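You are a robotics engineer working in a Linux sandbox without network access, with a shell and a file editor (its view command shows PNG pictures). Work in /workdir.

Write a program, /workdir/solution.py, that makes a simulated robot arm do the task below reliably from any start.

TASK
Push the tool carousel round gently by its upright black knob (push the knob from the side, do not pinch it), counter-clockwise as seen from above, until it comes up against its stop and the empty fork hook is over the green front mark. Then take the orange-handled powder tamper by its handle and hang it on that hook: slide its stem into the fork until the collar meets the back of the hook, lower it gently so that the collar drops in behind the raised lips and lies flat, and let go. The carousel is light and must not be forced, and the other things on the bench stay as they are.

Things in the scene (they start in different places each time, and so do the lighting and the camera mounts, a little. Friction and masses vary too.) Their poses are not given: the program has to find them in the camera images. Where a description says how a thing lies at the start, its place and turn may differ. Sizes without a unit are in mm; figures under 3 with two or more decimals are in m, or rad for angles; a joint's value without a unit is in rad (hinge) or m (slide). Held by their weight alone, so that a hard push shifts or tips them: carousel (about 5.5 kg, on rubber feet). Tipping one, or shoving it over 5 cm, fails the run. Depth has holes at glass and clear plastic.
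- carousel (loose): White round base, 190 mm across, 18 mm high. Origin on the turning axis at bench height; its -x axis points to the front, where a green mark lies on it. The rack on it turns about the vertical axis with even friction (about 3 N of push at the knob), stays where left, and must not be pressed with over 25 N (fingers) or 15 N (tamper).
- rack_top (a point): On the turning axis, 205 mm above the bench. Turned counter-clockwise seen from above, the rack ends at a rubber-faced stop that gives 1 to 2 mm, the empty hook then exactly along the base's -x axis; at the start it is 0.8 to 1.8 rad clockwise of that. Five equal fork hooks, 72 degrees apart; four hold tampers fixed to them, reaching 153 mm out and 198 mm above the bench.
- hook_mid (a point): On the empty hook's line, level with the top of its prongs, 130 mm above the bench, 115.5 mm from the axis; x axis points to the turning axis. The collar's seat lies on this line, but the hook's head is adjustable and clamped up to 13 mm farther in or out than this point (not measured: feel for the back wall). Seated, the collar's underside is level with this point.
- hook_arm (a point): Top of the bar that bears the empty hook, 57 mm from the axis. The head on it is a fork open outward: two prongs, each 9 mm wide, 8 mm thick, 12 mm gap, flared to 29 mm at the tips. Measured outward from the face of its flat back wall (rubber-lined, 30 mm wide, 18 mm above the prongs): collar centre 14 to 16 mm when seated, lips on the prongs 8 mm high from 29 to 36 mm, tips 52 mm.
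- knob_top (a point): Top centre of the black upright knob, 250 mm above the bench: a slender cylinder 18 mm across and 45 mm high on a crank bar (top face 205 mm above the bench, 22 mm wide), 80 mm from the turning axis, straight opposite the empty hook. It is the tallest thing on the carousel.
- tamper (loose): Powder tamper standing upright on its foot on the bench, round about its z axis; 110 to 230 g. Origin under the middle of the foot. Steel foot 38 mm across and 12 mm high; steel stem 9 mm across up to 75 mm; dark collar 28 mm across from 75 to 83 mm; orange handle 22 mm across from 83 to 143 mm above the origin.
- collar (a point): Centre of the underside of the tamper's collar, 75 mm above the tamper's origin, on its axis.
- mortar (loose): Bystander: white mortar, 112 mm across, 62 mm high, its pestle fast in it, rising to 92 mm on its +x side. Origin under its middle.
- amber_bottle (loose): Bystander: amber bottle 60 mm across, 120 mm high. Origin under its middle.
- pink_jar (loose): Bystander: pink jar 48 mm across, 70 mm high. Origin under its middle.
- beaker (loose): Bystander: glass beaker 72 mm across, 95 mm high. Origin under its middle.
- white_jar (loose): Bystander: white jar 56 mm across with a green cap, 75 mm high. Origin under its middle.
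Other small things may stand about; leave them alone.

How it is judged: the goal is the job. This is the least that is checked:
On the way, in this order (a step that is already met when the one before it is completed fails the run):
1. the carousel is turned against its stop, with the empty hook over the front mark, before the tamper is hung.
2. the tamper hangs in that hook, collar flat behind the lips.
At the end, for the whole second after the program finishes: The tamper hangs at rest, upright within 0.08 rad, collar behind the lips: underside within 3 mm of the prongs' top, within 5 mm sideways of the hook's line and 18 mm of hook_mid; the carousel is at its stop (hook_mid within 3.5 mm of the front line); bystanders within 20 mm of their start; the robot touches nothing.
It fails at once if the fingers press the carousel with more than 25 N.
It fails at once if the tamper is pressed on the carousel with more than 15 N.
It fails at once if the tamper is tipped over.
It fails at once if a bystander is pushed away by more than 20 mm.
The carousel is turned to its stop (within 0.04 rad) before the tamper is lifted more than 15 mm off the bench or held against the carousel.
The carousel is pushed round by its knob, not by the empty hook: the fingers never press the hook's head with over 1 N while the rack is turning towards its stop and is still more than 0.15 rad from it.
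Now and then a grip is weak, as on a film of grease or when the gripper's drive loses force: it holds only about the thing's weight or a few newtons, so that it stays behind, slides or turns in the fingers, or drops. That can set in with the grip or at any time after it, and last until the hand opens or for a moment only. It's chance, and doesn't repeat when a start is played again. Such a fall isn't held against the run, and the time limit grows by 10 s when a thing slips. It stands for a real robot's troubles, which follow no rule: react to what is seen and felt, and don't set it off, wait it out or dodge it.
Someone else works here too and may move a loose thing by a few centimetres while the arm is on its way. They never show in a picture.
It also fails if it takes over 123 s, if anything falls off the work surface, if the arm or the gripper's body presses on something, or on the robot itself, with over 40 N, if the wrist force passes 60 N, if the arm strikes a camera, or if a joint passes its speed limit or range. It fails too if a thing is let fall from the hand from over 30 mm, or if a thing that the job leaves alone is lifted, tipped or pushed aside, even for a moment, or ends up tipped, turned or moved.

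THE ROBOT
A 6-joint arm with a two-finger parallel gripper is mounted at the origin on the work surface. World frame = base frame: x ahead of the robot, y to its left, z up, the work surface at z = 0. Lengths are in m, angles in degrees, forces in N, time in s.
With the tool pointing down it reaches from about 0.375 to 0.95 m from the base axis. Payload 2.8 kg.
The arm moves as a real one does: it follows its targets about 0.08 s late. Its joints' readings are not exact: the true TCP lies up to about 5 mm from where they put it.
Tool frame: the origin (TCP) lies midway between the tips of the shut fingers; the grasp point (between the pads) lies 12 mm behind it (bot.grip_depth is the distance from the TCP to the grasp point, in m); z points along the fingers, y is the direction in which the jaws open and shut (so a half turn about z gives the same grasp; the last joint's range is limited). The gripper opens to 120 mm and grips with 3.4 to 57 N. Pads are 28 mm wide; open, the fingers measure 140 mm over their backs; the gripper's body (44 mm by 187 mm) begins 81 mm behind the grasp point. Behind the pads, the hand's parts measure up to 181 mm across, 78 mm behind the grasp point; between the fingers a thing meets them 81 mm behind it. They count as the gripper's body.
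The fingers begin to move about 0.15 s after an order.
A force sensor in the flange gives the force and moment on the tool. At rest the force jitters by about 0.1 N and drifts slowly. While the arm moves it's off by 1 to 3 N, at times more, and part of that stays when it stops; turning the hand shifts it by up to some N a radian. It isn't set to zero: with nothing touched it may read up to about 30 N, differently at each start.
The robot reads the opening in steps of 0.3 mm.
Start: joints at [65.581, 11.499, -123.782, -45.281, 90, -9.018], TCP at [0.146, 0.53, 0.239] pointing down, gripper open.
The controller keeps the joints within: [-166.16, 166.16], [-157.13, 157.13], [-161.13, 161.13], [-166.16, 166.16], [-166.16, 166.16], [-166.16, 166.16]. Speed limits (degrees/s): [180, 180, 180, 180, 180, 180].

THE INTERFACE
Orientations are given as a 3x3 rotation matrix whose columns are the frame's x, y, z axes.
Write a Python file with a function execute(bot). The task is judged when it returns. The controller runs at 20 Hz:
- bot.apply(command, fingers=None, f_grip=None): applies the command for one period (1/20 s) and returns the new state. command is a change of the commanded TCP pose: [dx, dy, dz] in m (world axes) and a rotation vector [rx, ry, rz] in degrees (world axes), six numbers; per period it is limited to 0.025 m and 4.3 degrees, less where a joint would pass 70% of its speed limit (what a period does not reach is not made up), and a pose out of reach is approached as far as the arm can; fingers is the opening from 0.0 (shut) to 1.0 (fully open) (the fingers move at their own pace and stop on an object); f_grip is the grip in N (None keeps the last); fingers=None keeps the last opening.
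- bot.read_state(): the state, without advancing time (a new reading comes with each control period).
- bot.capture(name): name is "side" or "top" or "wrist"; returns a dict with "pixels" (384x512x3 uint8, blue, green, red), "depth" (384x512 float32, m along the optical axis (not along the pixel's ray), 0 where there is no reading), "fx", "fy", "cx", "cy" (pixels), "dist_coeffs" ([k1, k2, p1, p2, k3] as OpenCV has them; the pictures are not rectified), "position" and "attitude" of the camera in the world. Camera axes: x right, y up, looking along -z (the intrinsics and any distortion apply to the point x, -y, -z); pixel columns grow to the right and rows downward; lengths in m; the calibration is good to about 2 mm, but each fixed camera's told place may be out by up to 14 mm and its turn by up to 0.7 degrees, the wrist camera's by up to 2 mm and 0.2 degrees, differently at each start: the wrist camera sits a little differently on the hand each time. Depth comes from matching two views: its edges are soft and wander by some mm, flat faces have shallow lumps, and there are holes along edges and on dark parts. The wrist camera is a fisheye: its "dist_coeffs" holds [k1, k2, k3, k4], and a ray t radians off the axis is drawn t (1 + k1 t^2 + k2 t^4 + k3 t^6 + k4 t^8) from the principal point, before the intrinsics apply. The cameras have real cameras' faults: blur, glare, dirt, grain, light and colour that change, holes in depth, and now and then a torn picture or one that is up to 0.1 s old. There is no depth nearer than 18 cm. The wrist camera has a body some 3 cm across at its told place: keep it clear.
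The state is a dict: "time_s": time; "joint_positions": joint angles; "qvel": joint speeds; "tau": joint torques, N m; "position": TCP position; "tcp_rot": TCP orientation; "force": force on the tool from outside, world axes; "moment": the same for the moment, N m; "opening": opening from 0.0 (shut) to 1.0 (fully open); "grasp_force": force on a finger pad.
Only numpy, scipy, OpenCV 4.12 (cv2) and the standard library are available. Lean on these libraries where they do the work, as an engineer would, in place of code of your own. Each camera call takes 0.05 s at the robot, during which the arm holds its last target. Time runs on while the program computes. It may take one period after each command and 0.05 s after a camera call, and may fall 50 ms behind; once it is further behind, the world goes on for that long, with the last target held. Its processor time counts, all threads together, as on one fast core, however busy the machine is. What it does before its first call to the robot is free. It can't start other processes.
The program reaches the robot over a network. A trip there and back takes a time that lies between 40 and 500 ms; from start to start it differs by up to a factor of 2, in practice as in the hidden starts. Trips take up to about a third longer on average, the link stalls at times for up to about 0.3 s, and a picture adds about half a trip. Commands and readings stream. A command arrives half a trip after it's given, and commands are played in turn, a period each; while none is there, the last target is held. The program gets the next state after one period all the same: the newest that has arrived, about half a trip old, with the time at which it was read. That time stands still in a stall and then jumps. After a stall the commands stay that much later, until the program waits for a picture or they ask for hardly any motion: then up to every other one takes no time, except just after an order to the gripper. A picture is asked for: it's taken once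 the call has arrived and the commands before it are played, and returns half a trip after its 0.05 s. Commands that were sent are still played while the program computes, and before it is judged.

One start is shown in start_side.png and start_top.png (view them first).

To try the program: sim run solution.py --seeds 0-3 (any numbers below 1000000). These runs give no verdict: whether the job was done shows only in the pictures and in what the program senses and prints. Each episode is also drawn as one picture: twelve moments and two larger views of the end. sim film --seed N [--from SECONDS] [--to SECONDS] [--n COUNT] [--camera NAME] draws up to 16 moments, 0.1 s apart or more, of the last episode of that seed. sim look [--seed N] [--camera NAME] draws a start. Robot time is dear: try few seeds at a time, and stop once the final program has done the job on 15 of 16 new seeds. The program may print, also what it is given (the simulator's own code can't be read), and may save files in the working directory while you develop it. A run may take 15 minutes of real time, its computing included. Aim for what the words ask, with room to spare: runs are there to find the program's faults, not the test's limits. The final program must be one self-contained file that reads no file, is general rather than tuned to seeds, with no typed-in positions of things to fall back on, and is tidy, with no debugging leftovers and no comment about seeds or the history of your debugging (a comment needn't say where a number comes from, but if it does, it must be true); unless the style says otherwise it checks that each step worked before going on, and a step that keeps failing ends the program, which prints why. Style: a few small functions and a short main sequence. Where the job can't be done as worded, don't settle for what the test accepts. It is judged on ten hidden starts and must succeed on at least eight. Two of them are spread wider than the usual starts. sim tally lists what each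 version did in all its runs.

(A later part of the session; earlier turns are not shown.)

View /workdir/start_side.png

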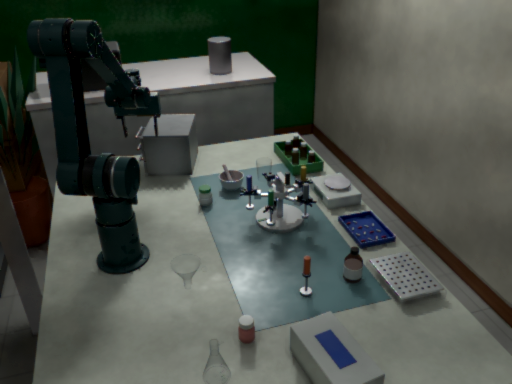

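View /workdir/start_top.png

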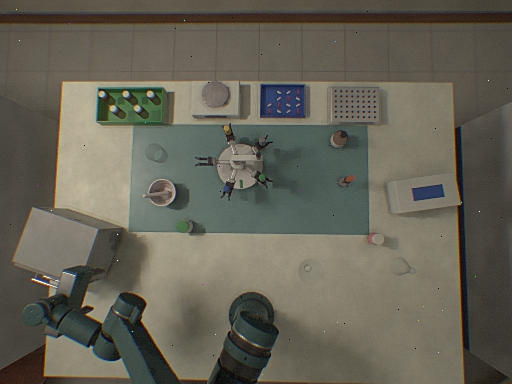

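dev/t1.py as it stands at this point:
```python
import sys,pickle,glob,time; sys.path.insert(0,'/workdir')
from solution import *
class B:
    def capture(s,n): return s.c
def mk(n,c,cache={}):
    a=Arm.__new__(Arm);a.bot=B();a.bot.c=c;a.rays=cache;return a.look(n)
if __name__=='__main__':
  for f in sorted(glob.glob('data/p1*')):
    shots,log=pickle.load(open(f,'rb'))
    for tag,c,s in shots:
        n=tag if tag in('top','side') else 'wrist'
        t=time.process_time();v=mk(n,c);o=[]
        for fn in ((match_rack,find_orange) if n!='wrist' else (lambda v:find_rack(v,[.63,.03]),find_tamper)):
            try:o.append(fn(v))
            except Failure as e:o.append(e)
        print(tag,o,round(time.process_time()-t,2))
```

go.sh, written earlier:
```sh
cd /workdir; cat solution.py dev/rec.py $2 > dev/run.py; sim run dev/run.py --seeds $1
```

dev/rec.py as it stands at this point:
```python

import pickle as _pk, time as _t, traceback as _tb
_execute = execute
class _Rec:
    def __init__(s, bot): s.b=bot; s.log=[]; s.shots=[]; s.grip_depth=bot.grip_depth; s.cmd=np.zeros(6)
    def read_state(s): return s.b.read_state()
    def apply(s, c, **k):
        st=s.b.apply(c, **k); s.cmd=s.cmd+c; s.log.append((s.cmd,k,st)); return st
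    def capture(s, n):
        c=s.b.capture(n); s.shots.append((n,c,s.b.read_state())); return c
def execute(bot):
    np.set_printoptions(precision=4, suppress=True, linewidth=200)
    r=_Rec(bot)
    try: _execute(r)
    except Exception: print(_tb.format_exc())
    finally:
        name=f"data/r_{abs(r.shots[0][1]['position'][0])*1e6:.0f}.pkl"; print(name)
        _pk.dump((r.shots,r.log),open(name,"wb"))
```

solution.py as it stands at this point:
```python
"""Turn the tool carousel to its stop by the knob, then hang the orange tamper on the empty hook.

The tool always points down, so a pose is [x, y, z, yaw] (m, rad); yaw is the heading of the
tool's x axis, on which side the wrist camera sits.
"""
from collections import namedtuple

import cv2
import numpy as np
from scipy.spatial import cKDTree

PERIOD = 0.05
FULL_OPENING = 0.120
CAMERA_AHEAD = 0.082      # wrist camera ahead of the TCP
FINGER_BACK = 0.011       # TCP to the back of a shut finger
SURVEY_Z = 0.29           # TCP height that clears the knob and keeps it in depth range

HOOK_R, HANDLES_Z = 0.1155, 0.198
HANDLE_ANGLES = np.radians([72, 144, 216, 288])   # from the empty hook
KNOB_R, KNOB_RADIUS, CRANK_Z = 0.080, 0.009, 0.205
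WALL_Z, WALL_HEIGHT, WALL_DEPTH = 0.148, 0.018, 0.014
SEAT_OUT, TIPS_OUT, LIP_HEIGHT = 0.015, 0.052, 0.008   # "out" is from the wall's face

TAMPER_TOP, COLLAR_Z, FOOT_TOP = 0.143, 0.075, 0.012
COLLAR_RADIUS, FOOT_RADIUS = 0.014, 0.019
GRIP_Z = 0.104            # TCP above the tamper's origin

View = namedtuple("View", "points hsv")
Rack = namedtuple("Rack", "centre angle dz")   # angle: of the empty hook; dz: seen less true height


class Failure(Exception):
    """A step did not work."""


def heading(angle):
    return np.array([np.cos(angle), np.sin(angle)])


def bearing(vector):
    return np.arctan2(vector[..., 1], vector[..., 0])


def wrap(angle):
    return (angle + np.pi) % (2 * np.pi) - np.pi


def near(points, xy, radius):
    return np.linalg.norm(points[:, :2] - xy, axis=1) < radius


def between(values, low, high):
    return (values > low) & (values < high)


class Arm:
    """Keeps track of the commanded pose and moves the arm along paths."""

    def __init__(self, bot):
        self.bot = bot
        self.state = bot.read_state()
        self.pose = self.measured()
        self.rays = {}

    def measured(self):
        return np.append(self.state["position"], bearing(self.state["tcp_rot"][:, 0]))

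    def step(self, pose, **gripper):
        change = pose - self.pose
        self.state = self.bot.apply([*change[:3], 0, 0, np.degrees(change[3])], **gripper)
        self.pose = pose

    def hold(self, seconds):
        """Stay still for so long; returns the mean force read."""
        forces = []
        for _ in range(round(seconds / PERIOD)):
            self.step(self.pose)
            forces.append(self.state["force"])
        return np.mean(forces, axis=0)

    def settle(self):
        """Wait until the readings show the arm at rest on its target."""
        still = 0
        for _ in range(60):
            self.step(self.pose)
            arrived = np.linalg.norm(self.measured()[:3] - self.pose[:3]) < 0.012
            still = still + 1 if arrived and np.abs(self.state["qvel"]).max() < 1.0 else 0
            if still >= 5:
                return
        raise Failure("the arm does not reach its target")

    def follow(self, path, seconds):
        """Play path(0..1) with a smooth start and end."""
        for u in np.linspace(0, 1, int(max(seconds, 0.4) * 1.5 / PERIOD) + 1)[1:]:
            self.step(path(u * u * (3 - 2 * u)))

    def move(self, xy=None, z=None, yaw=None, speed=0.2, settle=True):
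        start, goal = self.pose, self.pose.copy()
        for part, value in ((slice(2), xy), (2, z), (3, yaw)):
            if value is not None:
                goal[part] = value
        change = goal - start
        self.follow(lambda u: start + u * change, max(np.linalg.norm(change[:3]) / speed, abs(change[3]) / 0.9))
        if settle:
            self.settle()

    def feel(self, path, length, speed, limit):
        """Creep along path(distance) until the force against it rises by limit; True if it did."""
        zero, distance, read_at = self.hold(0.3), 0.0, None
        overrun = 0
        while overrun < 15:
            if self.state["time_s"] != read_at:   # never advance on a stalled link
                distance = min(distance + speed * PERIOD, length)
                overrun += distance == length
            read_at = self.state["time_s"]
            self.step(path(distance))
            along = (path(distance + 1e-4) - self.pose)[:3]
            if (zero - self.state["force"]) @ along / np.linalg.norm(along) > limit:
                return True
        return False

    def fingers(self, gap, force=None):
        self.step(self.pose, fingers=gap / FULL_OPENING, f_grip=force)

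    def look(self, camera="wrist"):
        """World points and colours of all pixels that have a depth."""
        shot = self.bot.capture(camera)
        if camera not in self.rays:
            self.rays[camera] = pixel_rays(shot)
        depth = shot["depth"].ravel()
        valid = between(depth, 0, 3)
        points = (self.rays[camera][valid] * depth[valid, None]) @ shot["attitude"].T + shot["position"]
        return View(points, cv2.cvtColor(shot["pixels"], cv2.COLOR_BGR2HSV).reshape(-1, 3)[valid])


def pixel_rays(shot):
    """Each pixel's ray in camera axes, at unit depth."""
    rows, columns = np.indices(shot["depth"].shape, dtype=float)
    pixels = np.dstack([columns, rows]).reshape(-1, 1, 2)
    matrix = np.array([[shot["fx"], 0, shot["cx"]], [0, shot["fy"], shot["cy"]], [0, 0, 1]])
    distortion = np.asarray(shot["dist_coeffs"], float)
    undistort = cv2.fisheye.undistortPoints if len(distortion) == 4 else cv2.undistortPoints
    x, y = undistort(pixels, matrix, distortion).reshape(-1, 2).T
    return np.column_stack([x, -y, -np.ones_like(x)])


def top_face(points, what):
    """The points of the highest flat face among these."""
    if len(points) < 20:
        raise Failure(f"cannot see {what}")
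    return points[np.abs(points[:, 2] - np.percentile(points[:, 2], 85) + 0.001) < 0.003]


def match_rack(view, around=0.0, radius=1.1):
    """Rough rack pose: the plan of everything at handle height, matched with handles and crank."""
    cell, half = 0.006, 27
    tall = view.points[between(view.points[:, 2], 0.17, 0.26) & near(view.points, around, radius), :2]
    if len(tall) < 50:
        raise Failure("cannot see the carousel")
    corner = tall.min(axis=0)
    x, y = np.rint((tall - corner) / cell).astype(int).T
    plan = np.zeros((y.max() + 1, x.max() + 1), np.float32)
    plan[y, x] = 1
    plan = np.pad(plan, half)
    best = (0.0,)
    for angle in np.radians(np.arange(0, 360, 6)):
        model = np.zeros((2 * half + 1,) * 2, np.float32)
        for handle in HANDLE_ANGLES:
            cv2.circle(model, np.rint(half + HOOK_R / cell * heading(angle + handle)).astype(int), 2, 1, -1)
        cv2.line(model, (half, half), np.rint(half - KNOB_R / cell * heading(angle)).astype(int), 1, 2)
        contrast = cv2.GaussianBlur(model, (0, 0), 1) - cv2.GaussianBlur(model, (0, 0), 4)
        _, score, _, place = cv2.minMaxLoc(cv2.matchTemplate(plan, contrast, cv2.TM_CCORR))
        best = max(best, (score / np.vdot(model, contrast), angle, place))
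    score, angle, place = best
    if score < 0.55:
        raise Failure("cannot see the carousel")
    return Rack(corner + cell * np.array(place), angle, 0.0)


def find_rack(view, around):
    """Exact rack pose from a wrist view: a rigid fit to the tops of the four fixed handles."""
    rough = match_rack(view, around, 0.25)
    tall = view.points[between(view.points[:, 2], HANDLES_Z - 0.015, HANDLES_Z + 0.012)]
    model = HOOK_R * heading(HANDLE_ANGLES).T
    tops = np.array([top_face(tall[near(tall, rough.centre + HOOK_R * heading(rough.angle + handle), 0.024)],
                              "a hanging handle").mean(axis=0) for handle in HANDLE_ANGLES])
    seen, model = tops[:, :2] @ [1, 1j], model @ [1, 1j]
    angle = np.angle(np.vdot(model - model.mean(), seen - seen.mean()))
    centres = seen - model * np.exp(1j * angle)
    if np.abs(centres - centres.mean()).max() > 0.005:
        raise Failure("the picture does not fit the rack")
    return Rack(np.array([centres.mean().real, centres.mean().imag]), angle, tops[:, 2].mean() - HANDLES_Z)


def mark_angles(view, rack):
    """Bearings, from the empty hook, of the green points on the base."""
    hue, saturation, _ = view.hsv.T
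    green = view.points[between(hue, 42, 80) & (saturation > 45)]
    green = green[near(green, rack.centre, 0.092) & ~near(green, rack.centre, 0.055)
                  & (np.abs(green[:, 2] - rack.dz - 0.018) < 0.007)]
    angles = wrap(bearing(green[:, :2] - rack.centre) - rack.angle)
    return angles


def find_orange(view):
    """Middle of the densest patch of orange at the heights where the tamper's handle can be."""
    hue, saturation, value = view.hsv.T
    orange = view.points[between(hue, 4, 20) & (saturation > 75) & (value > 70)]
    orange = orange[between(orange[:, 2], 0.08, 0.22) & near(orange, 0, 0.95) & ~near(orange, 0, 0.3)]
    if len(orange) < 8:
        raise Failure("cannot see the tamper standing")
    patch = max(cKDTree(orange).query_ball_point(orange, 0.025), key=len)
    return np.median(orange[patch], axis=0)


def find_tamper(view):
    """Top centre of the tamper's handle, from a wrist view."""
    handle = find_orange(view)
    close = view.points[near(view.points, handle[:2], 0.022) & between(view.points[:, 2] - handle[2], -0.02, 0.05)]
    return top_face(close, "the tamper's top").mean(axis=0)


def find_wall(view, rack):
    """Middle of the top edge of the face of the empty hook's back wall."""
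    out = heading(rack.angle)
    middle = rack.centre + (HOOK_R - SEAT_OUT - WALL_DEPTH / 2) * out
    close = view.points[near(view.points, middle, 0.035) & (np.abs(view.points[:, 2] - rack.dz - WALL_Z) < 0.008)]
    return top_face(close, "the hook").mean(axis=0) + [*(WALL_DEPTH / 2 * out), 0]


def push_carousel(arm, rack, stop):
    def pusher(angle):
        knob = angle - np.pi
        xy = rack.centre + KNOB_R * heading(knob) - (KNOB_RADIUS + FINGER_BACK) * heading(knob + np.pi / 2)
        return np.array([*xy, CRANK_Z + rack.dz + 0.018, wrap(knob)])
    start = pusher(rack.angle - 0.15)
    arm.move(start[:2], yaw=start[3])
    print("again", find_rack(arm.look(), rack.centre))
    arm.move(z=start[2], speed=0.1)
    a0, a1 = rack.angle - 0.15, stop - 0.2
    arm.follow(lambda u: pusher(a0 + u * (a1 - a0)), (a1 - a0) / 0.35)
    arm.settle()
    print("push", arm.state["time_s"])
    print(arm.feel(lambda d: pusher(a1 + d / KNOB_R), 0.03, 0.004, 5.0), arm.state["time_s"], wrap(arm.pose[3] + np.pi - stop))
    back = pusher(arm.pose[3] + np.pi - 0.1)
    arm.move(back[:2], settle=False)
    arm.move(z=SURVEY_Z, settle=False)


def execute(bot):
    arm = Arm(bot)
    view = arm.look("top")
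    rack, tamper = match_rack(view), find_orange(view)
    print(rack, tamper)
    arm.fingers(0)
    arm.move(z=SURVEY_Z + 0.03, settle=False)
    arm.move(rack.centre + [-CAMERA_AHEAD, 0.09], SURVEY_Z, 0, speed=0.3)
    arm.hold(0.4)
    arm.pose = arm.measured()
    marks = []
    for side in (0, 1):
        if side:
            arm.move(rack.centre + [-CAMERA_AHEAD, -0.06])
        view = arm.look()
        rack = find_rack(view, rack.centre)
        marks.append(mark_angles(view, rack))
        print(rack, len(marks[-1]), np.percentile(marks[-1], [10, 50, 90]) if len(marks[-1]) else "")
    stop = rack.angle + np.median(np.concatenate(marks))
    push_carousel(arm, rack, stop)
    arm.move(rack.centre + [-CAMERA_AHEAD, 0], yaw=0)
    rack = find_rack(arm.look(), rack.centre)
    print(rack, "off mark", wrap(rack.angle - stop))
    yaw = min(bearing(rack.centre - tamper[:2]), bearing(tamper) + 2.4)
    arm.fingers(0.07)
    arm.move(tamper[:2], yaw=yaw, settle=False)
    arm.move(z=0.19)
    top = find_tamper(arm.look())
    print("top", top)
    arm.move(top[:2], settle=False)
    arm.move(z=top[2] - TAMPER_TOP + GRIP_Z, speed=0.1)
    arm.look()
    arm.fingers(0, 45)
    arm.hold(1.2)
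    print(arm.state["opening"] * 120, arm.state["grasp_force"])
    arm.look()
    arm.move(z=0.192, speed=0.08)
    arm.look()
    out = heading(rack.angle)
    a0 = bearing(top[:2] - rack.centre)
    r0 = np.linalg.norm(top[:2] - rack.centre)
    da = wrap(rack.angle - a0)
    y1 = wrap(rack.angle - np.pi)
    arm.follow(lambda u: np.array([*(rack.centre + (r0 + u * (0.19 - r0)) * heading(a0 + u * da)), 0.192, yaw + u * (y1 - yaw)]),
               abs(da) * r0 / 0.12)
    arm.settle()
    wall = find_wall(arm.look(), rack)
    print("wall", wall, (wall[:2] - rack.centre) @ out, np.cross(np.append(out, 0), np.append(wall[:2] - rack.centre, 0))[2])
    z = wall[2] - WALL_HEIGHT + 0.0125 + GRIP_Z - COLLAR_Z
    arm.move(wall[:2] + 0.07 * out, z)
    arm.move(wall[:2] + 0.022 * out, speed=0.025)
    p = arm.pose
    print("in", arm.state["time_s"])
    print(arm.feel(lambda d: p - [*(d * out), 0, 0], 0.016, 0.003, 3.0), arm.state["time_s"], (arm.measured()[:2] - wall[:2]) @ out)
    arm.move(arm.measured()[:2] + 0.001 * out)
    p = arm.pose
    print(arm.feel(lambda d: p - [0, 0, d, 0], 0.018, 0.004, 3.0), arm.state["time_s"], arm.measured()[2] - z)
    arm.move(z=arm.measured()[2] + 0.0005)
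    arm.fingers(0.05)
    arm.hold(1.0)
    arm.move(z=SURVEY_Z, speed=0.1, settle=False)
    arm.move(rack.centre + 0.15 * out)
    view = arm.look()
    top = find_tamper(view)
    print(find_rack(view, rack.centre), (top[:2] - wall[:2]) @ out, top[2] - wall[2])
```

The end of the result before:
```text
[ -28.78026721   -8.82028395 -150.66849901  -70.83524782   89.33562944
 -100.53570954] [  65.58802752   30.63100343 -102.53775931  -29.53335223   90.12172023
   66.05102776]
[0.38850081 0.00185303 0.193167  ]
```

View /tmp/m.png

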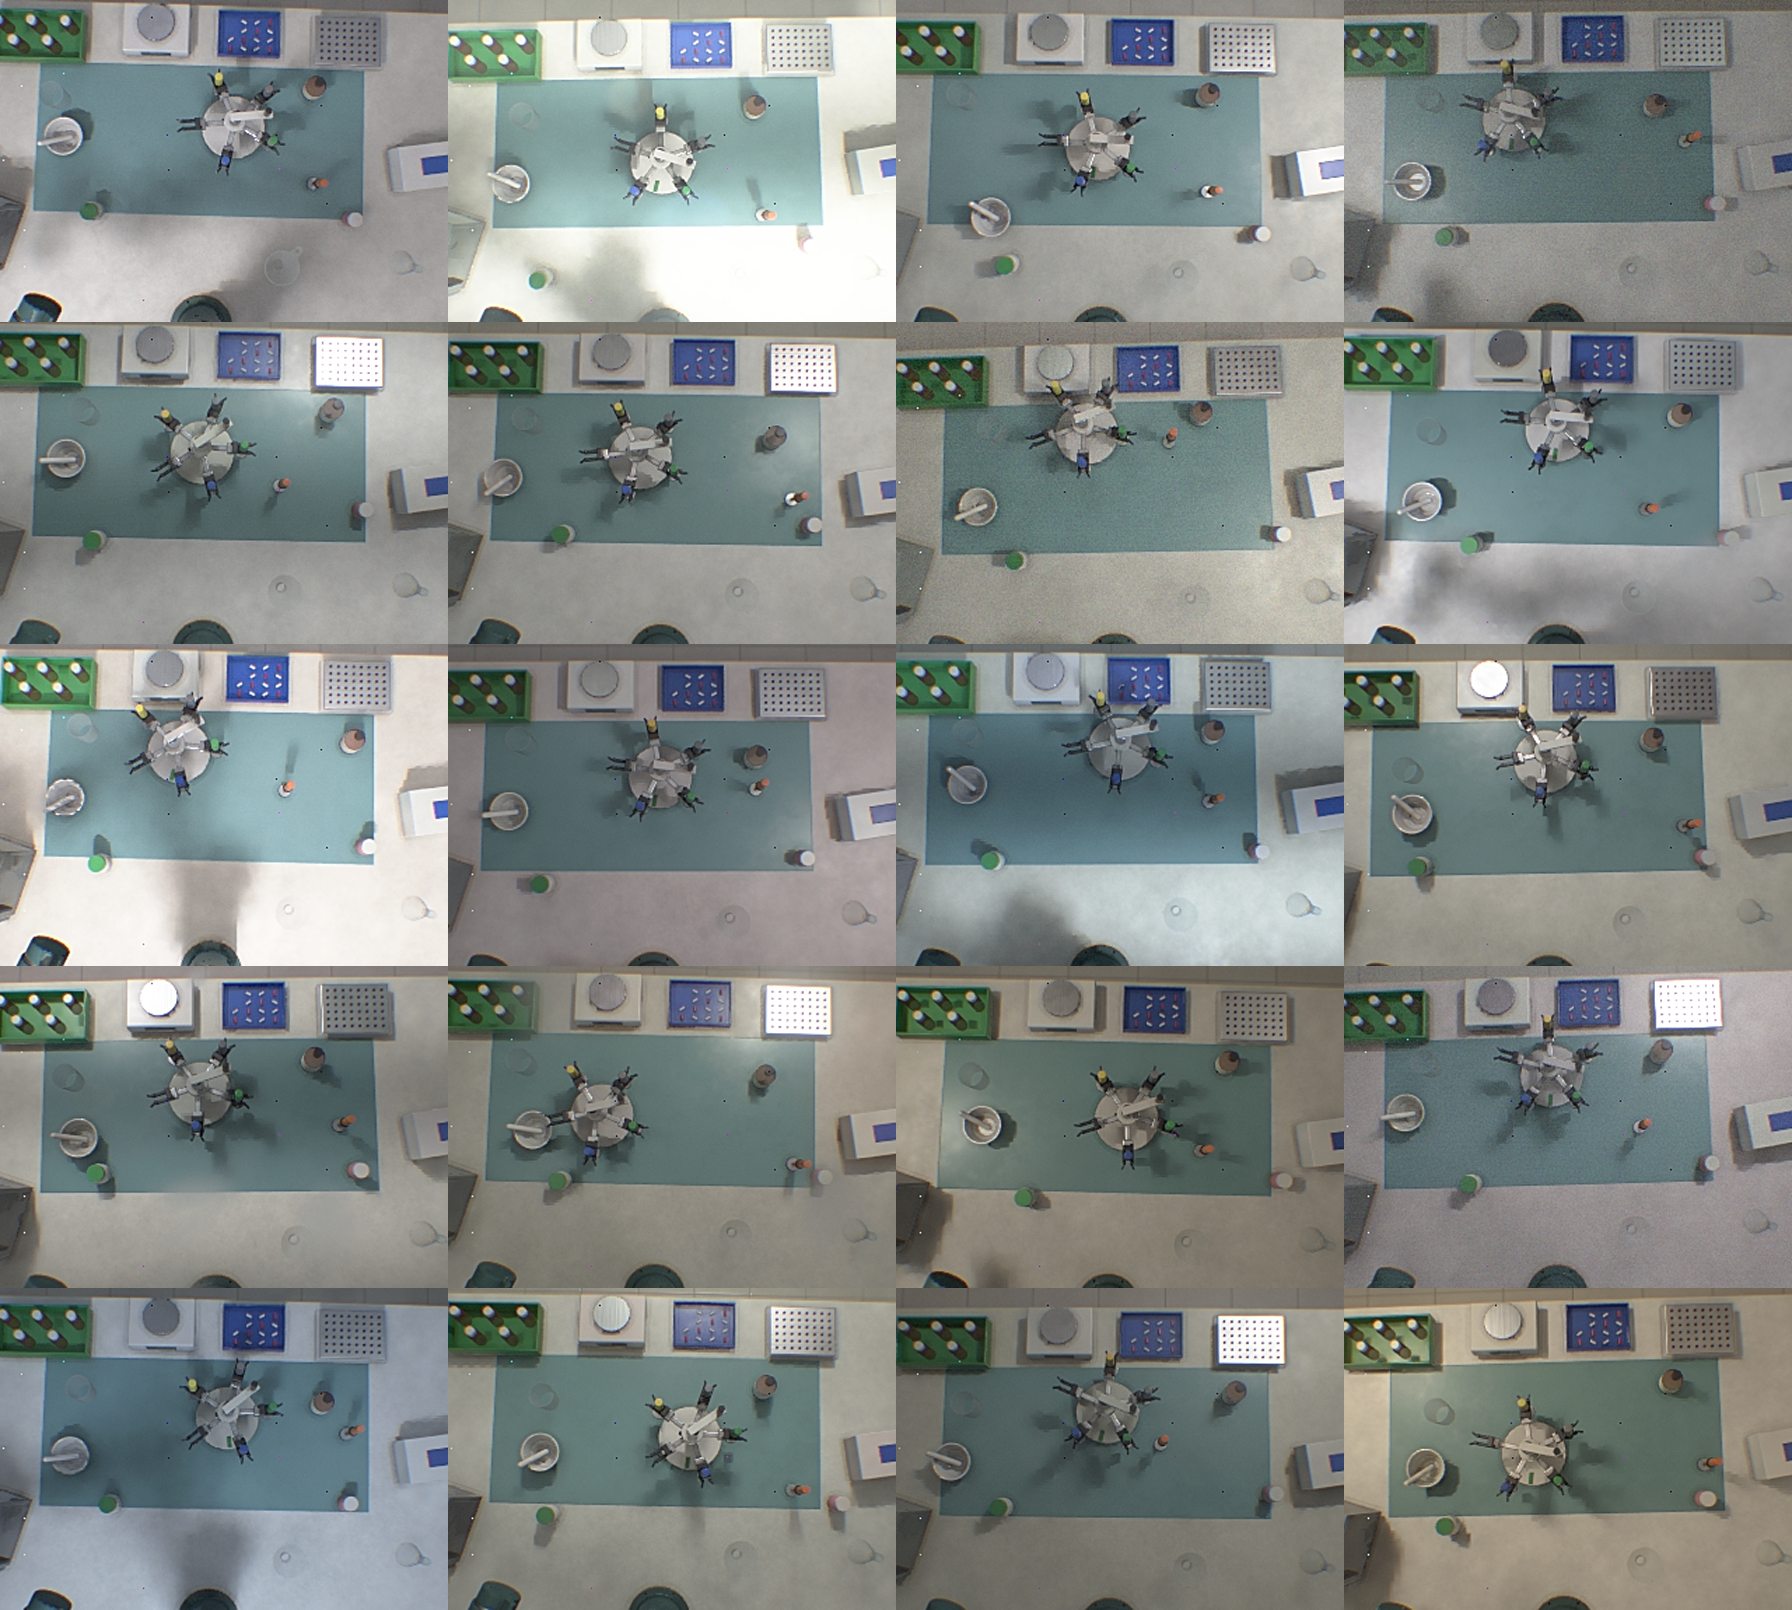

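```bash
cd /workdir; cat > solution.py <<'E'
"""Turn the tool carousel to its stop by the knob, then hang the orange tamper on the empty hook.

Lengths are in m, angles in rad. The tool always points down, so a pose is [x, y, z, yaw];
yaw is the heading of the tool's x axis, the side on which the wrist camera sits.
"""
from collections import namedtuple

import cv2
import numpy as np
from scipy.spatial import cKDTree

# Robot
PERIOD = 0.05
FULL_OPENING = 0.120
CAMERA_AHEAD = 0.082      # wrist camera ahead of the TCP
FINGER_BACK = 0.007       # TCP to the back of a shut fingertip
GRIP_FORCE = 45.0

# Carousel
HOOK_R, HANDLES_Z = 0.1155, 0.198
HANDLE_ANGLES = np.radians([72, 144, 216, 288])   # from the empty hook
KNOB_R, KNOB_RADIUS, CRANK_Z = 0.080, 0.009, 0.205
WALL_Z, WALL_HEIGHT, WALL_DEPTH, LIP_HEIGHT = 0.148, 0.018, 0.014, 0.008
SEAT_OUT, TIPS_OUT = 0.015, 0.052                 # from the face of the hook's back wall

# Tamper
TAMPER_TOP, COLLAR_Z, FOOT_TOP = 0.143, 0.075, 0.012
HANDLE_RADIUS, COLLAR_RADIUS, FOOT_RADIUS = 0.011, 0.014, 0.019

# Plan
SURVEY_Z = 0.29           # TCP height that clears the knob and keeps the rack in depth range
CARRY_Z = 0.192           # TCP height that keeps the hook in depth range
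CARRY_R = 0.192           # the carried tamper keeps this far from the turning axis
GRIP_Z = 0.104            # TCP above the held tamper's origin
ATTEMPTS = 4

View = namedtuple("View", "points hsv")
Rack = namedtuple("Rack", "centre angle dz")      # angle of the empty hook; seen less true height


class Failure(Exception):
    """A step did not work."""


def heading(angle):
    return np.array([np.cos(angle), np.sin(angle)])


def bearing(vector):
    return np.arctan2(vector[..., 1], vector[..., 0])


def wrap(angle):
    return (angle + np.pi) % (2 * np.pi) - np.pi


def near(points, xy, radius):
    return np.linalg.norm(points[..., :2] - xy, axis=-1) < radius


def between(values, low, high):
    return (values > low) & (values < high)


# ---------------------------------------------------------------- the arm

class Arm:
    """Keeps track of the commanded pose, moves along paths and takes pictures."""

    def __init__(self, bot):
        self.bot = bot
        self.state = bot.read_state()
        self.pose = self.measured()
        self.rays = {}

    def measured(self):
        return np.append(self.state["position"], bearing(self.state["tcp_rot"][:, 0]))

    def gap(self):
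        return self.state["opening"] * FULL_OPENING

    def step(self, pose, **gripper):
        """Command the pose for one period; True if a new reading came."""
        change, read_at = pose - self.pose, self.state["time_s"]
        self.state = self.bot.apply([*change[:3], 0, 0, np.degrees(change[3])], **gripper)
        self.pose = pose
        return self.state["time_s"] > read_at

    def fingers(self, gap):
        self.step(self.pose, fingers=gap / FULL_OPENING, f_grip=GRIP_FORCE)

    def wait_for(self, condition, complaint):
        """Hold the pose until five readings in a row meet the condition."""
        count = 0
        for _ in range(70):
            if self.step(self.pose):
                count = count + 1 if condition() else 0
            if count == 5:
                return
        raise Failure(complaint)

    def settle(self):
        self.wait_for(lambda: np.linalg.norm(self.measured()[:3] - self.pose[:3]) < 0.015
                      and np.abs(self.state["qvel"]).max() < 1.0, "the arm does not reach its target")

    def follow(self, path, seconds):
        """Play path(0..1), starting and ending smoothly."""
        for u in np.linspace(0, 1, int(max(seconds, 0.6) / PERIOD) + 1)[1:]:
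            self.step(path(u * u * (3 - 2 * u)))

    def move(self, xy=None, z=None, yaw=None, speed=0.2, settle=True):
        start, goal = self.pose, self.pose.copy()
        for part, value in ((slice(2), xy), (2, z), (3, yaw)):
            if value is not None:
                goal[part] = value
        change = goal - start
        self.follow(lambda u: start + u * change, max(np.linalg.norm(change[:3]) / speed, abs(change[3]) / 0.8))
        if settle:
            self.settle()

    def resting_force(self):
        forces = []
        for _ in range(6):
            self.step(self.pose)
            forces.append(self.state["force"])
        return np.mean(forces, axis=0)

    def feel(self, path, length, speed, limit, zero, give=0.0):
        """Creep along path(distance) until more than limit N opposes the motion; True if so.

        Meanwhile the hand yields to force across the path beyond 1.5 N, at give m/s per N.
        """
        distance, aside, forces, fresh = 0.0, np.zeros(4), [zero] * 3, True
        while distance < length + speed * 0.7:    # the readings lag behind the commands
            along = (path(distance + 1e-4) - path(distance))[:3]
            along /= np.linalg.norm(along)
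            force = np.median(forces[-3:], axis=0) - zero
            if -force @ along > limit:
                return True
            if fresh:                             # never advance while the link stalls
                across = force - along * (force @ along)
                aside[:3] += give * PERIOD * across * (1 - 1.5 / max(np.linalg.norm(across), 1.5))
                distance += speed * PERIOD
            fresh = self.step(path(min(distance, length)) + aside)
            forces.append(self.state["force"])
        return False

    def feel_straight(self, direction, *args, **options):
        start = self.pose
        return self.feel(lambda distance: start + distance * np.append(direction, 0), *args, **options)

    def look(self, camera="wrist"):
        """World points and colours of all pixels that have a depth."""
        shot = self.bot.capture(camera)
        if camera not in self.rays:
            self.rays[camera] = pixel_rays(shot)
        depth = shot["depth"].ravel()
        valid = between(depth, 0, 3)
        points = (self.rays[camera][valid] * depth[valid, None]) @ shot["attitude"].T + shot["position"]
        return View(points, cv2.cvtColor(shot["pixels"], cv2.COLOR_BGR2HSV).reshape(-1, 3)[valid])

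    def see(self, find, *args, cameras=("wrist",) * 3):
        """The result of find on the first picture in which it works."""
        for camera in cameras[:-1]:
            try:
                return find(self.look(camera), *args)
            except Failure:
                continue
        return find(self.look(cameras[-1]), *args)


# ---------------------------------------------------------------- vision

def pixel_rays(shot):
    """Each pixel's ray in camera axes, at unit depth."""
    rows, columns = np.indices(shot["depth"].shape, dtype=float)
    pixels = np.dstack([columns, rows]).reshape(-1, 1, 2)
    matrix = np.array([[shot["fx"], 0, shot["cx"]], [0, shot["fy"], shot["cy"]], [0, 0, 1]])
    distortion = np.asarray(shot["dist_coeffs"], float)
    undistort = cv2.fisheye.undistortPoints if len(distortion) == 4 else cv2.undistortPoints
    x, y = undistort(pixels, matrix, distortion).reshape(-1, 2).T
    return np.column_stack([x, -y, -np.ones_like(x)])


def top_face(points, what):
    """Centre of the highest flat face among the points."""
    if len(points) < 20:
        raise Failure(f"cannot see {what}")
    level = np.percentile(points[:, 2], 85, method="nearest")
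    return points[between(points[:, 2] - level, -0.004, 0.002)].mean(axis=0)


def fixed_handles(rack):
    return rack.centre + HOOK_R * heading(rack.angle + HANDLE_ANGLES).T


def match_rack(view, around=0.0, radius=1.1):
    """Rough rack pose: the plan of everything at handle height, matched with handles and crank."""
    cell, half = 0.006, 27
    tall = view.points[between(view.points[:, 2], 0.17, 0.26) & near(view.points, around, radius), :2]
    if len(tall) < 50:
        raise Failure("cannot see the carousel")
    corner = tall.min(axis=0)
    x, y = np.rint((tall - corner) / cell).astype(int).T
    plan = np.zeros((y.max() + 1, x.max() + 1), np.float32)
    plan[y, x] = 1
    plan = np.pad(plan, half)
    matches = []
    for angle in np.radians(np.arange(0, 360, 6)):
        model = np.zeros((2 * half + 1,) * 2, np.float32)
        for handle in fixed_handles(Rack(0, angle, 0)):
            cv2.circle(model, np.rint(half + handle / cell).astype(int), 2, 1, -1)
        cv2.line(model, (half, half), np.rint(half - KNOB_R / cell * heading(angle)).astype(int), 1, 2)
        contrast = cv2.GaussianBlur(model, (0, 0), 1) - cv2.GaussianBlur(model, (0, 0), 4)
        _, score, _, place = cv2.minMaxLoc(cv2.matchTemplate(plan, contrast, cv2.TM_CCORR))
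        matches.append((score / np.vdot(model, contrast), angle, place))
    score, angle, place = max(matches)
    if score < 0.5:
        raise Failure("cannot see the carousel")
    return Rack(corner + cell * np.array(place), angle, 0.0)


def find_rack(view, guess):
    """Exact rack pose from a wrist view: a rigid fit to the tops of the four fixed handles."""
    tall = view.points[between(view.points[:, 2], HANDLES_Z - 0.015, HANDLES_Z + 0.012)]
    tops = np.array([top_face(tall[near(tall, handle, 0.024)], "a hanging handle")
                     for handle in fixed_handles(match_rack(view, guess.centre, 0.25))])
    seen, model = tops[:, :2] @ [1, 1j], HOOK_R * np.exp(1j * HANDLE_ANGLES)
    angle = np.angle(np.vdot(model - model.mean(), seen - seen.mean()))
    centres = seen - model * np.exp(1j * angle)
    if np.abs(centres - centres.mean()).max() > 0.004:
        raise Failure("the picture does not fit the rack")
    return Rack(np.array([centres.real.mean(), centres.imag.mean()]), angle, tops[:, 2].mean() - HANDLES_Z)


def find_rack_and_mark(view, guess):
    """The rack, and the angles from its empty hook to the green points on the base."""
    rack = find_rack(view, guess)
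    hue, saturation, _ = view.hsv.T
    green = view.points[between(hue, 42, 80) & (saturation > 40)]
    green = green[near(green, rack.centre, 0.092) & ~near(green, rack.centre, 0.055)
                  & between(green[:, 2] - rack.dz, 0.011, 0.025)]
    angles = wrap(bearing(green[:, :2] - rack.centre) - rack.angle)
    return rack, angles[between(angles, -0.2, 2.3)]


def find_orange(view, rack):
    """Middle of the densest patch of orange at the heights where an upright tamper's handle can be."""
    hue, saturation, value = view.hsv.T
    orange = view.points[between(hue, 4, 21) & (saturation > 70) & (value > 45)]
    orange = orange[between(orange[:, 2], 0.08, 0.22) & near(orange, 0, 0.95) & ~near(orange, 0, 0.3)
                    & ~near(orange[:, None], fixed_handles(rack), 0.035).any(axis=1)]
    patch = max(cKDTree(orange).query_ball_point(orange, 0.025), key=len, default=[])
    if len(patch) < 10:
        raise Failure("cannot see the tamper upright")
    return np.median(orange[patch], axis=0)


def find_scene(view):
    """Rough rack pose and tamper position from a fixed camera."""
    rack = match_rack(view)
    return rack, find_orange(view, rack)


def find_tamper(view, rack):
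    """Top centre of the tamper's handle, from a wrist view."""
    handle = find_orange(view, rack)
    close = near(view.points, handle[:2], 0.024) & between(view.points[:, 2] - handle[2], -0.02, 0.05)
    top = top_face(view.points[close], "the tamper's top")
    if top[2] < TAMPER_TOP - 0.015:
        raise Failure("the orange thing is too low to be the upright tamper")
    return top


def find_wall(view, rack):
    """Middle of the top edge of the face of the empty hook's back wall."""
    out = heading(rack.angle)
    middle = rack.centre + (HOOK_R - SEAT_OUT - WALL_DEPTH / 2) * out
    close = near(view.points, middle, 0.04) & (np.abs(view.points[:, 2] - rack.dz - WALL_Z) < 0.008)
    block = top_face(view.points[close], "the hook")
    if abs((block[:2] - middle) @ heading(rack.angle + np.pi / 2)) > 0.005 or not near(block, middle, 0.018):
        raise Failure("the hook is not where it was")
    return block + [*(WALL_DEPTH / 2 * out), 0]


def find_grip_offset(view, tcp):
    """How far the held tamper's foot is from where a true grip puts it; fails if it has slipped."""
    expected = tcp[:3] - [0, 0, GRIP_Z - FOOT_TOP]
    foot = view.points[near(view.points, expected[:2], 0.028) & (np.abs(view.points[:, 2] - expected[2]) < 0.012)]
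    if len(foot) < 80:
        raise Failure("the tamper has slipped")
    level = np.median(foot[:, 2])
    centre, radius = cv2.minEnclosingCircle(np.float32(1000 * foot[np.abs(foot[:, 2] - level) < 0.004, :2]))
    offset = np.append(np.divide(centre, 1000), level) - expected
    if abs(radius / 1000 - FOOT_RADIUS) > 0.003 or np.abs(offset).max() > 0.006:
        raise Failure("the tamper has shifted in the fingers")
    return offset


# ---------------------------------------------------------------- turning the carousel

def survey(arm, rack):
    """Look at the carousel from above; returns the rack and the turn to the green mark."""
    arm.move(z=SURVEY_Z + 0.03, settle=False)
    angles = []
    for index, viewpoint in enumerate([(-0.02, 0.09), (0.0, -0.08), (-0.08, 0.0), (0.05, 0.04)]):
        arm.move(rack.centre + viewpoint - [CAMERA_AHEAD, 0], SURVEY_Z, 0.0)
        rack, seen = arm.see(find_rack_and_mark, rack)
        if index == 0:
            arm.pose = arm.measured()             # the sag of the start pose is gone now
        angles.extend(seen)
        if len(angles) >= 15:
            return rack, np.median(angles)
    raise Failure("cannot see the green mark")


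def pusher_pose(rack, angle):
    """The pose in which the back of the shut fingers touches the knob, the empty hook being at angle."""
    knob = wrap(angle - np.pi)
    xy = rack.centre + KNOB_R * heading(knob) - (KNOB_RADIUS + FINGER_BACK) * heading(knob + np.pi / 2)
    return np.array([*xy, CRANK_Z + rack.dz + 0.018, knob])


def turn_to_stop(arm, rack, turn):
    """Push the knob round by about turn, until the stop is felt; returns the rack as it then stands."""
    lead = 0.15
    arm.fingers(0)
    for _ in range(ATTEMPTS):
        start = pusher_pose(rack, rack.angle - lead)
        arm.move(start[:2], SURVEY_Z, start[3])
        rack = arm.see(find_rack, rack)
        if near(pusher_pose(rack, rack.angle - lead), start[:2], 0.005):
            break
    else:
        raise Failure("the knob does not stay put")
    mark, first = rack.angle + turn, rack.angle - lead
    last = max(mark - 0.13, first)
    arm.move(z=start[2], speed=0.08, settle=False)
    arm.move(pusher_pose(rack, first)[:2], yaw=pusher_pose(rack, first)[3], settle=False)
    arm.follow(lambda u: pusher_pose(rack, first + u * (last - first)), (last - first) / 0.35)
    arm.settle()
    felt = arm.feel(lambda distance: pusher_pose(rack, last + distance / KNOB_R), (mark + 0.2 - last) * KNOB_R,
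                    speed=0.004, limit=4.0 if turn > lead else 7.0, zero=arm.resting_force())
    arm.move(arm.pose[:2] - 0.012 * heading(arm.pose[3] + np.pi / 2), settle=False)
    arm.move(z=SURVEY_Z, speed=0.1)
    rack = arm.see(find_rack, rack)
    short = wrap(mark - rack.angle)
    print(f"pushed: stop felt {felt}, hook {short:+.3f} rad short of the mark")
    return rack, short, felt


def turn_carousel(arm, rack, turn):
    for _ in range(ATTEMPTS):
        rack, turn, felt = turn_to_stop(arm, rack, turn)
        if felt and turn < 0.04:
            return rack
    raise Failure("the carousel does not come to its stop over the mark")


# ---------------------------------------------------------------- hanging the tamper

def grasp(arm, rack, handle):
    """Close the fingers on the handle from above, the jaws lying across the carousel's radius."""
    arm.fingers(0.07)
    yaw = min(bearing(rack.centre - handle[:2]), bearing(handle) + 2.4)
    arm.move(handle[:2], yaw=yaw, settle=False)
    arm.move(z=handle[2] + 0.06, speed=0.15)
    top = arm.see(find_tamper, rack)
    if not near(top, arm.pose[:2], 0.02):
        arm.move(top[:2], top[2] + 0.05)
        top = arm.see(find_tamper, rack)
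    arm.move(top[:2], settle=False)
    arm.move(z=top[2] - TAMPER_TOP + GRIP_Z, speed=0.08)
    if not near(arm.see(find_orange, rack), top[:2], HANDLE_RADIUS + 0.005):
        raise Failure("the tamper is not between the fingers")
    arm.fingers(0)
    arm.wait_for(lambda: abs(arm.gap() - 2 * HANDLE_RADIUS) < 0.004 and arm.state["grasp_force"] > 0.7 * GRIP_FORCE,
                 "no firm grip on the handle")


def carry(arm, rack):
    """Lift the tamper and take it round the carousel, over anything tall, to the front of the hook."""
    on_hook = arm.pose[2] > TAMPER_TOP
    arm.move(z=CARRY_Z, speed=0.06)
    if not on_hook:
        arm.see(find_grip_offset, arm.measured(), cameras=("wrist",) * 2)
    start = arm.pose[:2] - rack.centre
    goal = CARRY_R * heading(rack.angle)
    route = np.linspace(start, goal, 100)
    keep_out = np.linspace(min(np.linalg.norm(start), CARRY_R), CARRY_R, 100)
    route = rack.centre + route * np.maximum(1, keep_out / np.linalg.norm(route, axis=1))[:, None]
    things = arm.look().points
    things = things[between(things[:, 2], 0.06, 0.14) & ~near(things, rack.centre, 0.18)
                    & ~near(things, route[0], 0.035)]
    things = things[cKDTree(route).query(things[:, :2])[0] < FOOT_RADIUS + 0.025]
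    height = max(CARRY_Z, np.percentile(things[:, 2], 95) + 0.02 + GRIP_Z) if len(things) > 30 else CARRY_Z
    if height > CARRY_Z:
        arm.move(z=height, speed=0.06, settle=False)
    yaws = np.linspace(arm.pose[3], wrap(rack.angle - np.pi), 100)
    poses = np.column_stack([route, np.full(100, height), yaws])
    arm.follow(lambda u: np.array([np.interp(99 * u, range(100), part) for part in poses.T]),
               max(np.linalg.norm(np.diff(route, axis=0), axis=1).sum() / 0.1, abs(yaws[-1] - yaws[0]) / 0.6))
    if height > CARRY_Z:
        arm.move(z=CARRY_Z, speed=0.06, settle=False)
    arm.settle()


def aim(arm, rack):
    """The TCP position at which the held collar lies on the prongs against the wall, as two pictures agree."""
    def measure(view):
        wall, offset = find_wall(view, rack), find_grip_offset(view, arm.measured())
        return wall - offset + [*(COLLAR_RADIUS * heading(rack.angle)), GRIP_Z - COLLAR_Z - WALL_HEIGHT]

    seat = arm.see(measure)
    for _ in range(ATTEMPTS):
        before, seat = seat, arm.see(measure)
        if np.linalg.norm(seat - before) < 0.0015:
            return (seat + before) / 2
    raise Failure("the tamper does not hold still in the fingers")


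def hang(arm, rack, seat):
    """Slide the stem into the fork, feel for the back wall and lower the collar until it lands."""
    out, above = heading(rack.angle), LIP_HEIGHT + 0.004
    arm.move(seat[:2] + (TIPS_OUT - 0.004) * out, seat[2] + above, speed=0.04, settle=False)
    arm.move(seat[:2] + 0.004 * out, speed=0.025)
    zero = arm.resting_force()
    met = arm.feel_straight([*-out, 0], 0.008, speed=0.002, limit=1.5, zero=zero)
    landed = arm.feel_straight([0, 0, -1], above + 0.005, speed=0.0015, limit=2.0, zero=zero, give=0.0004)
    print(f"hung: wall felt {met}, landing felt {landed}, {1000 * (arm.measured()[2] - seat[2]):+.1f} mm above the seat")


def put_down(arm, rack):
    """Stand a tamper that is still in the lifted hand on the bench."""
    if arm.pose[2] < CARRY_Z - 0.005 or not between(arm.gap(), HANDLE_RADIUS, 3 * HANDLE_RADIUS):
        return
    points = arm.look().points
    heights = points[near(points, arm.pose[:2], 0.04) & between(points[:, 2], 0.03, arm.pose[2]), 2]
    if len(heights) > 30:
        arm.move(z=arm.pose[2] - (np.percentile(heights, 5) - rack.dz - FOOT_TOP - 0.008), speed=0.05)
    arm.feel_straight([0, 0, -1], arm.pose[2] - GRIP_Z + 0.008, speed=0.006, limit=2.5, zero=arm.resting_force())


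def let_go(arm):
    arm.fingers(0.05)
    arm.wait_for(lambda: arm.gap() > 0.04, "the fingers do not open")
    arm.move(z=SURVEY_Z, speed=0.12)


def is_seated(view, rack):
    """Whether the tamper's top is where a collar lying flat behind the lips puts it."""
    top, wall = find_tamper(view, rack), find_wall(view, rack)
    seated = wall + [*(SEAT_OUT * heading(rack.angle)), HANDLES_Z - WALL_Z]
    print("top off", (top - seated) * 1000)
    return near(top, seated[:2], 0.005) and abs(top[2] - seated[2]) < 0.003


def hang_tamper(arm, rack, handle):
    """Fetch and hang the tamper until it is seen to hang properly; returns the rack as it then stands."""
    for _ in range(ATTEMPTS):
        try:
            grasp(arm, rack, handle)
            carry(arm, rack)
            seat = aim(arm, rack)
        except Failure as trouble:
            print(f"taking hold again: {trouble}")
            put_down(arm, rack)
        else:
            hang(arm, rack, seat)
        let_go(arm)
        if near(arm.pose, rack.centre, CARRY_R + 0.01):
            rack = arm.see(find_rack, rack)
        handle = arm.see(find_orange, rack, cameras=("wrist", "wrist", "side", "top"))
        if handle[2] > TAMPER_TOP + 0.015 and arm.see(is_seated, rack):
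            return rack
    raise Failure("the tamper does not come to hang in the hook")


def execute(bot):
    arm = Arm(bot)
    try:
        rack, handle = arm.see(find_scene, cameras=("top", "top", "side", "side"))
        at_stop = turn_carousel(arm, *survey(arm, rack))
        rack = hang_tamper(arm, at_stop, handle)
        knocked_back = wrap(at_stop.angle - rack.angle)
        print("knocked", knocked_back)
        if knocked_back > 0.02:
            turn_carousel(arm, rack, knocked_back)
        print("done: the tamper hangs in the hook and the carousel is at its stop")
    except Failure as trouble:
        print(f"stopped: {trouble}")
E
python3 - <<'E'
import sys,pickle; sys.path.insert(0,'/workdir/dev')
from t1 import *
np.set_printoptions(precision=4,suppress=True)
for f in ('data/r_385176.pkl','data/r_356887.pkl'):
    shots,log=pickle.load(open(f,'rb'))
    rack=find_rack(mk(*shots[4][:2]),Rack([.63,.03],0,0))
    for i in (8,9): print(find_grip_offset(mk(*shots[i][:2]),shots[i][2]['position']))
    print(find_orange(mk(*shots[6][:2]),rack)-shots[6][2]['position'],find_wall(mk(*shots[9][:2]),rack),find_wall(mk(*shots[4][:2]),rack),is_seated(mk(*shots[10][:2]),rack))
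    print(cKDTree(np.zeros((0,3))).query_ball_point(np.zeros((0,3)),.1), cKDTree(np.zeros((3,2))).query(np.zeros((0,2))))
E
cat > dev/rec.py <<'E'

import pickle as _pk, traceback as _tb
_execute = execute
class _Rec:
    def __init__(s, bot): s.b=bot; s.log=[]; s.shots=[]; s.cmd=np.zeros(6)
    def read_state(s): return s.b.read_state()
    def apply(s, c, **k):
        st=s.b.apply(c, **k); s.cmd=s.cmd+c; s.log.append((s.cmd,k,st)); return st
    def capture(s, n):
        c=s.b.capture(n); s.shots.append((n,c,s.b.read_state())); return c
def _timed(f):
    def g(arm,*a,**k):
        n=len(arm.bot.log); t=arm.state['time_s']; f0=arm.state['force']
        try: r=f(arm,*a,**k); return r
        finally:
            F=np.array([l[2]['force'] for l in arm.bot.log[n:]] or [f0])-f0
            G=max([l[2]['grasp_force'] for l in arm.bot.log[n:]] or [0])
            print(f"   [{f.__name__} {t:.1f}-{arm.state['time_s']:.1f} dF {np.linalg.norm(F,axis=1).max():.1f} pad {G:.1f} at {arm.pose.round(3)}]")
    return g
for _n in "survey turn_to_stop grasp carry aim hang put_down let_go".split(): globals()[_n]=_timed(globals()[_n])
def execute(bot):
    np.set_printoptions(precision=3, suppress=True, linewidth=200)
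    r=_Rec(bot)
    try: _execute(r)
    except Exception: print(_tb.format_exc())
    finally:
        name=f"data/r_{abs(r.shots[0][1]['position'][0])*1e6:.0f}.pkl"; print(name,'shots',len(r.shots),'first',r.shots[0][2]['time_s'])
        _pk.dump((r.shots,r.log),open(name,"wb"))
E
```

```text
[-0.0005 -0.0003  0.0008]
[-0.0009  0.0006  0.001 ]
top off [ 3.2762 -2.2401 -0.1674]
[-0.0003  0.0083 -0.0104] [0.4986 0.052  0.1467] [0.4994 0.0523 0.147 ] True
[] (array([], dtype=float64), array([], dtype=int64))
[-0.0008 -0.0003  0.0002]
[-0.0008  0.0005  0.0004]
top off [2.0097 0.8729 0.0348]
[ 0.0004  0.0082 -0.0092] [ 0.5752 -0.0103  0.1457] [ 0.5754 -0.0096  0.1452] True
[] (array([], dtype=float64), array([], dtype=int64))
```

```bash
cd /workdir; python3 - <<'E'
s=open('solution.py').read()
s=s.replace('''    top, wall = find_tamper(view, rack), find_wall(view, rack)
''','''    top = find_tamper(view, rack)
    others = ~near(view.points, top[:2], COLLAR_RADIUS)
    wall = find_wall(View(view.points[others], view.hsv[others]), rack)
''').replace("near(top, seated[:2], 0.005)","near(top, seated[:2], 0.006)")
open('solution.py','w').write(s)
E
bash dev/go.sh 11,16,28 2>&1 | tail -80
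```

```text
seed 11: ran (56.13 s, 0.19 s of it while the program computed)
  peaks (forces smoothed over 0.04 s; joint_speed as a share of its limit): {'wrist_N': 13.56, 'joint_speed': 0.54}
  printed:
       [survey 0.0-6.3 dF 4.1 pad 0.0 at [ 0.439 -0.075  0.29   0.   ]]
    pushed: stop felt True, hook -0.016 rad short of the mark
       [turn_to_stop 6.3-22.8 dF 13.8 pad 5.2 at [ 0.595 -0.041  0.29  -0.248]]
       [grasp 22.8-31.0 dF 3.8 pad 45.0 at [ 0.365 -0.293  0.101  1.044]]
       [carry 31.0-38.4 dF 3.1 pad 45.0 at [ 0.338  0.052  0.192 -0.247]]
       [aim 38.4-38.4 dF 0.0 pad 0.0 at [ 0.338  0.052  0.192 -0.247]]
    hung: wall felt True, landing felt True, +7.7 mm above the seat
       [hang 38.4-50.3 dF 9.0 pad 45.0 at [ 0.42   0.028  0.163 -0.247]]
       [let_go 50.3-53.1 dF 3.3 pad 45.0 at [ 0.42   0.028  0.29  -0.247]]
    top off [ 1.502 -0.878  0.512]
    knocked -0.0018879467948513806
    done: the tamper hangs in the hook and the carousel is at its stop
    data/r_364528.pkl shots 14 first 0.35
seed 16: ran (52.62 s, 0.25 s of it while the program computed)
  peaks (forces smoothed over 0.04 s; joint_speed as a share of its limit): {'wrist_N': 11.65, 'joint_speed': 0.48}; upsets: ['carousel was moved 20 mm at 9.5 s']
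  printed:
       [survey 0.0-4.6 dF 4.0 pad 0.0 at [0.582 0.156 0.297 0.   ]]
    pushed: stop felt True, hook +0.013 rad short of the mark
       [turn_to_stop 4.6-19.6 dF 12.2 pad 5.8 at [ 0.77   0.041  0.29  -0.056]]
       [grasp 19.6-28.2 dF 4.0 pad 45.0 at [ 0.659 -0.174  0.102  1.318]]
       [carry 28.2-35.4 dF 4.4 pad 45.0 at [ 0.519  0.088  0.192 -0.09 ]]
       [aim 35.4-35.4 dF 0.0 pad 0.0 at [ 0.519  0.088  0.192 -0.09 ]]
    hung: wall felt True, landing felt True, +10.4 mm above the seat
       [hang 35.4-46.6 dF 8.9 pad 45.0 at [ 0.582  0.079  0.165 -0.09 ]]
       [let_go 46.6-49.4 dF 9.7 pad 45.0 at [ 0.582  0.079  0.29  -0.09 ]]
    top off [0.94  1.047 0.061]
    knocked -0.00373442602338514
    done: the tamper hangs in the hook and the carousel is at its stop
    data/r_365557.pkl shots 14 first 0.35
seed 28: ran (58.97 s, 0.17 s of it while the program computed)
  peaks (forces smoothed over 0.04 s; joint_speed as a share of its limit): {'wrist_N': 11.43, 'joint_speed': 0.47}
  printed:
       [survey 0.0-6.1 dF 3.4 pad 0.0 at [ 0.564 -0.064  0.29   0.   ]]
    pushed: stop felt True, hook -0.014 rad short of the mark
       [turn_to_stop 6.1-22.9 dF 11.6 pad 5.4 at [ 0.719 -0.031  0.29  -0.196]]
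       [grasp 22.9-28.5 dF 3.2 pad 0.0 at [ 0.552 -0.144  0.1    0.963]]
    taking hold again: cannot see the tamper upright
       [put_down 28.5-28.5 dF 0.0 pad 0.0 at [ 0.552 -0.144  0.1    0.963]]
       [let_go 28.5-32.1 dF 2.0 pad 0.0 at [ 0.552 -0.144  0.29   0.963]]
       [grasp 32.1-37.5 dF 2.3 pad 0.0 at [ 0.552 -0.144  0.101  1.028]]
    taking hold again: the tamper is not between the fingers
       [put_down 37.5-37.5 dF 0.0 pad 0.0 at [ 0.552 -0.144  0.101  1.028]]
       [let_go 37.5-40.3 dF 1.2 pad 0.0 at [ 0.552 -0.144  0.29   1.028]]
       [grasp 40.3-45.7 dF 2.6 pad 0.0 at [ 0.552 -0.143  0.101  1.027]]
    taking hold again: the tamper is not between the fingers
       [put_down 45.7-45.7 dF 0.0 pad 0.0 at [ 0.552 -0.143  0.101  1.027]]
       [let_go 45.7-48.5 dF 1.6 pad 0.0 at [ 0.552 -0.143  0.29   1.027]]
       [grasp 48.5-54.0 dF 3.2 pad 0.0 at [ 0.552 -0.143  0.1    1.026]]
    taking hold again: the tamper is not between the fingers
       [put_down 54.0-54.0 dF 0.0 pad 0.0 at [ 0.552 -0.143  0.1    1.026]]
       [let_go 54.0-56.9 dF 2.3 pad 0.0 at [ 0.552 -0.143  0.29   1.026]]
    stopped: the tamper does not come to hang in the hook
    data/r_389441.pkl shots 23 first 0.25
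seed 11 drawn, picture: /workdir/pics/film_9_11.png
seed 16 drawn, picture: /workdir/pics/film_9_16.png
seed 28 drawn, picture: /workdir/pics/film_9_28.png
3 run
```

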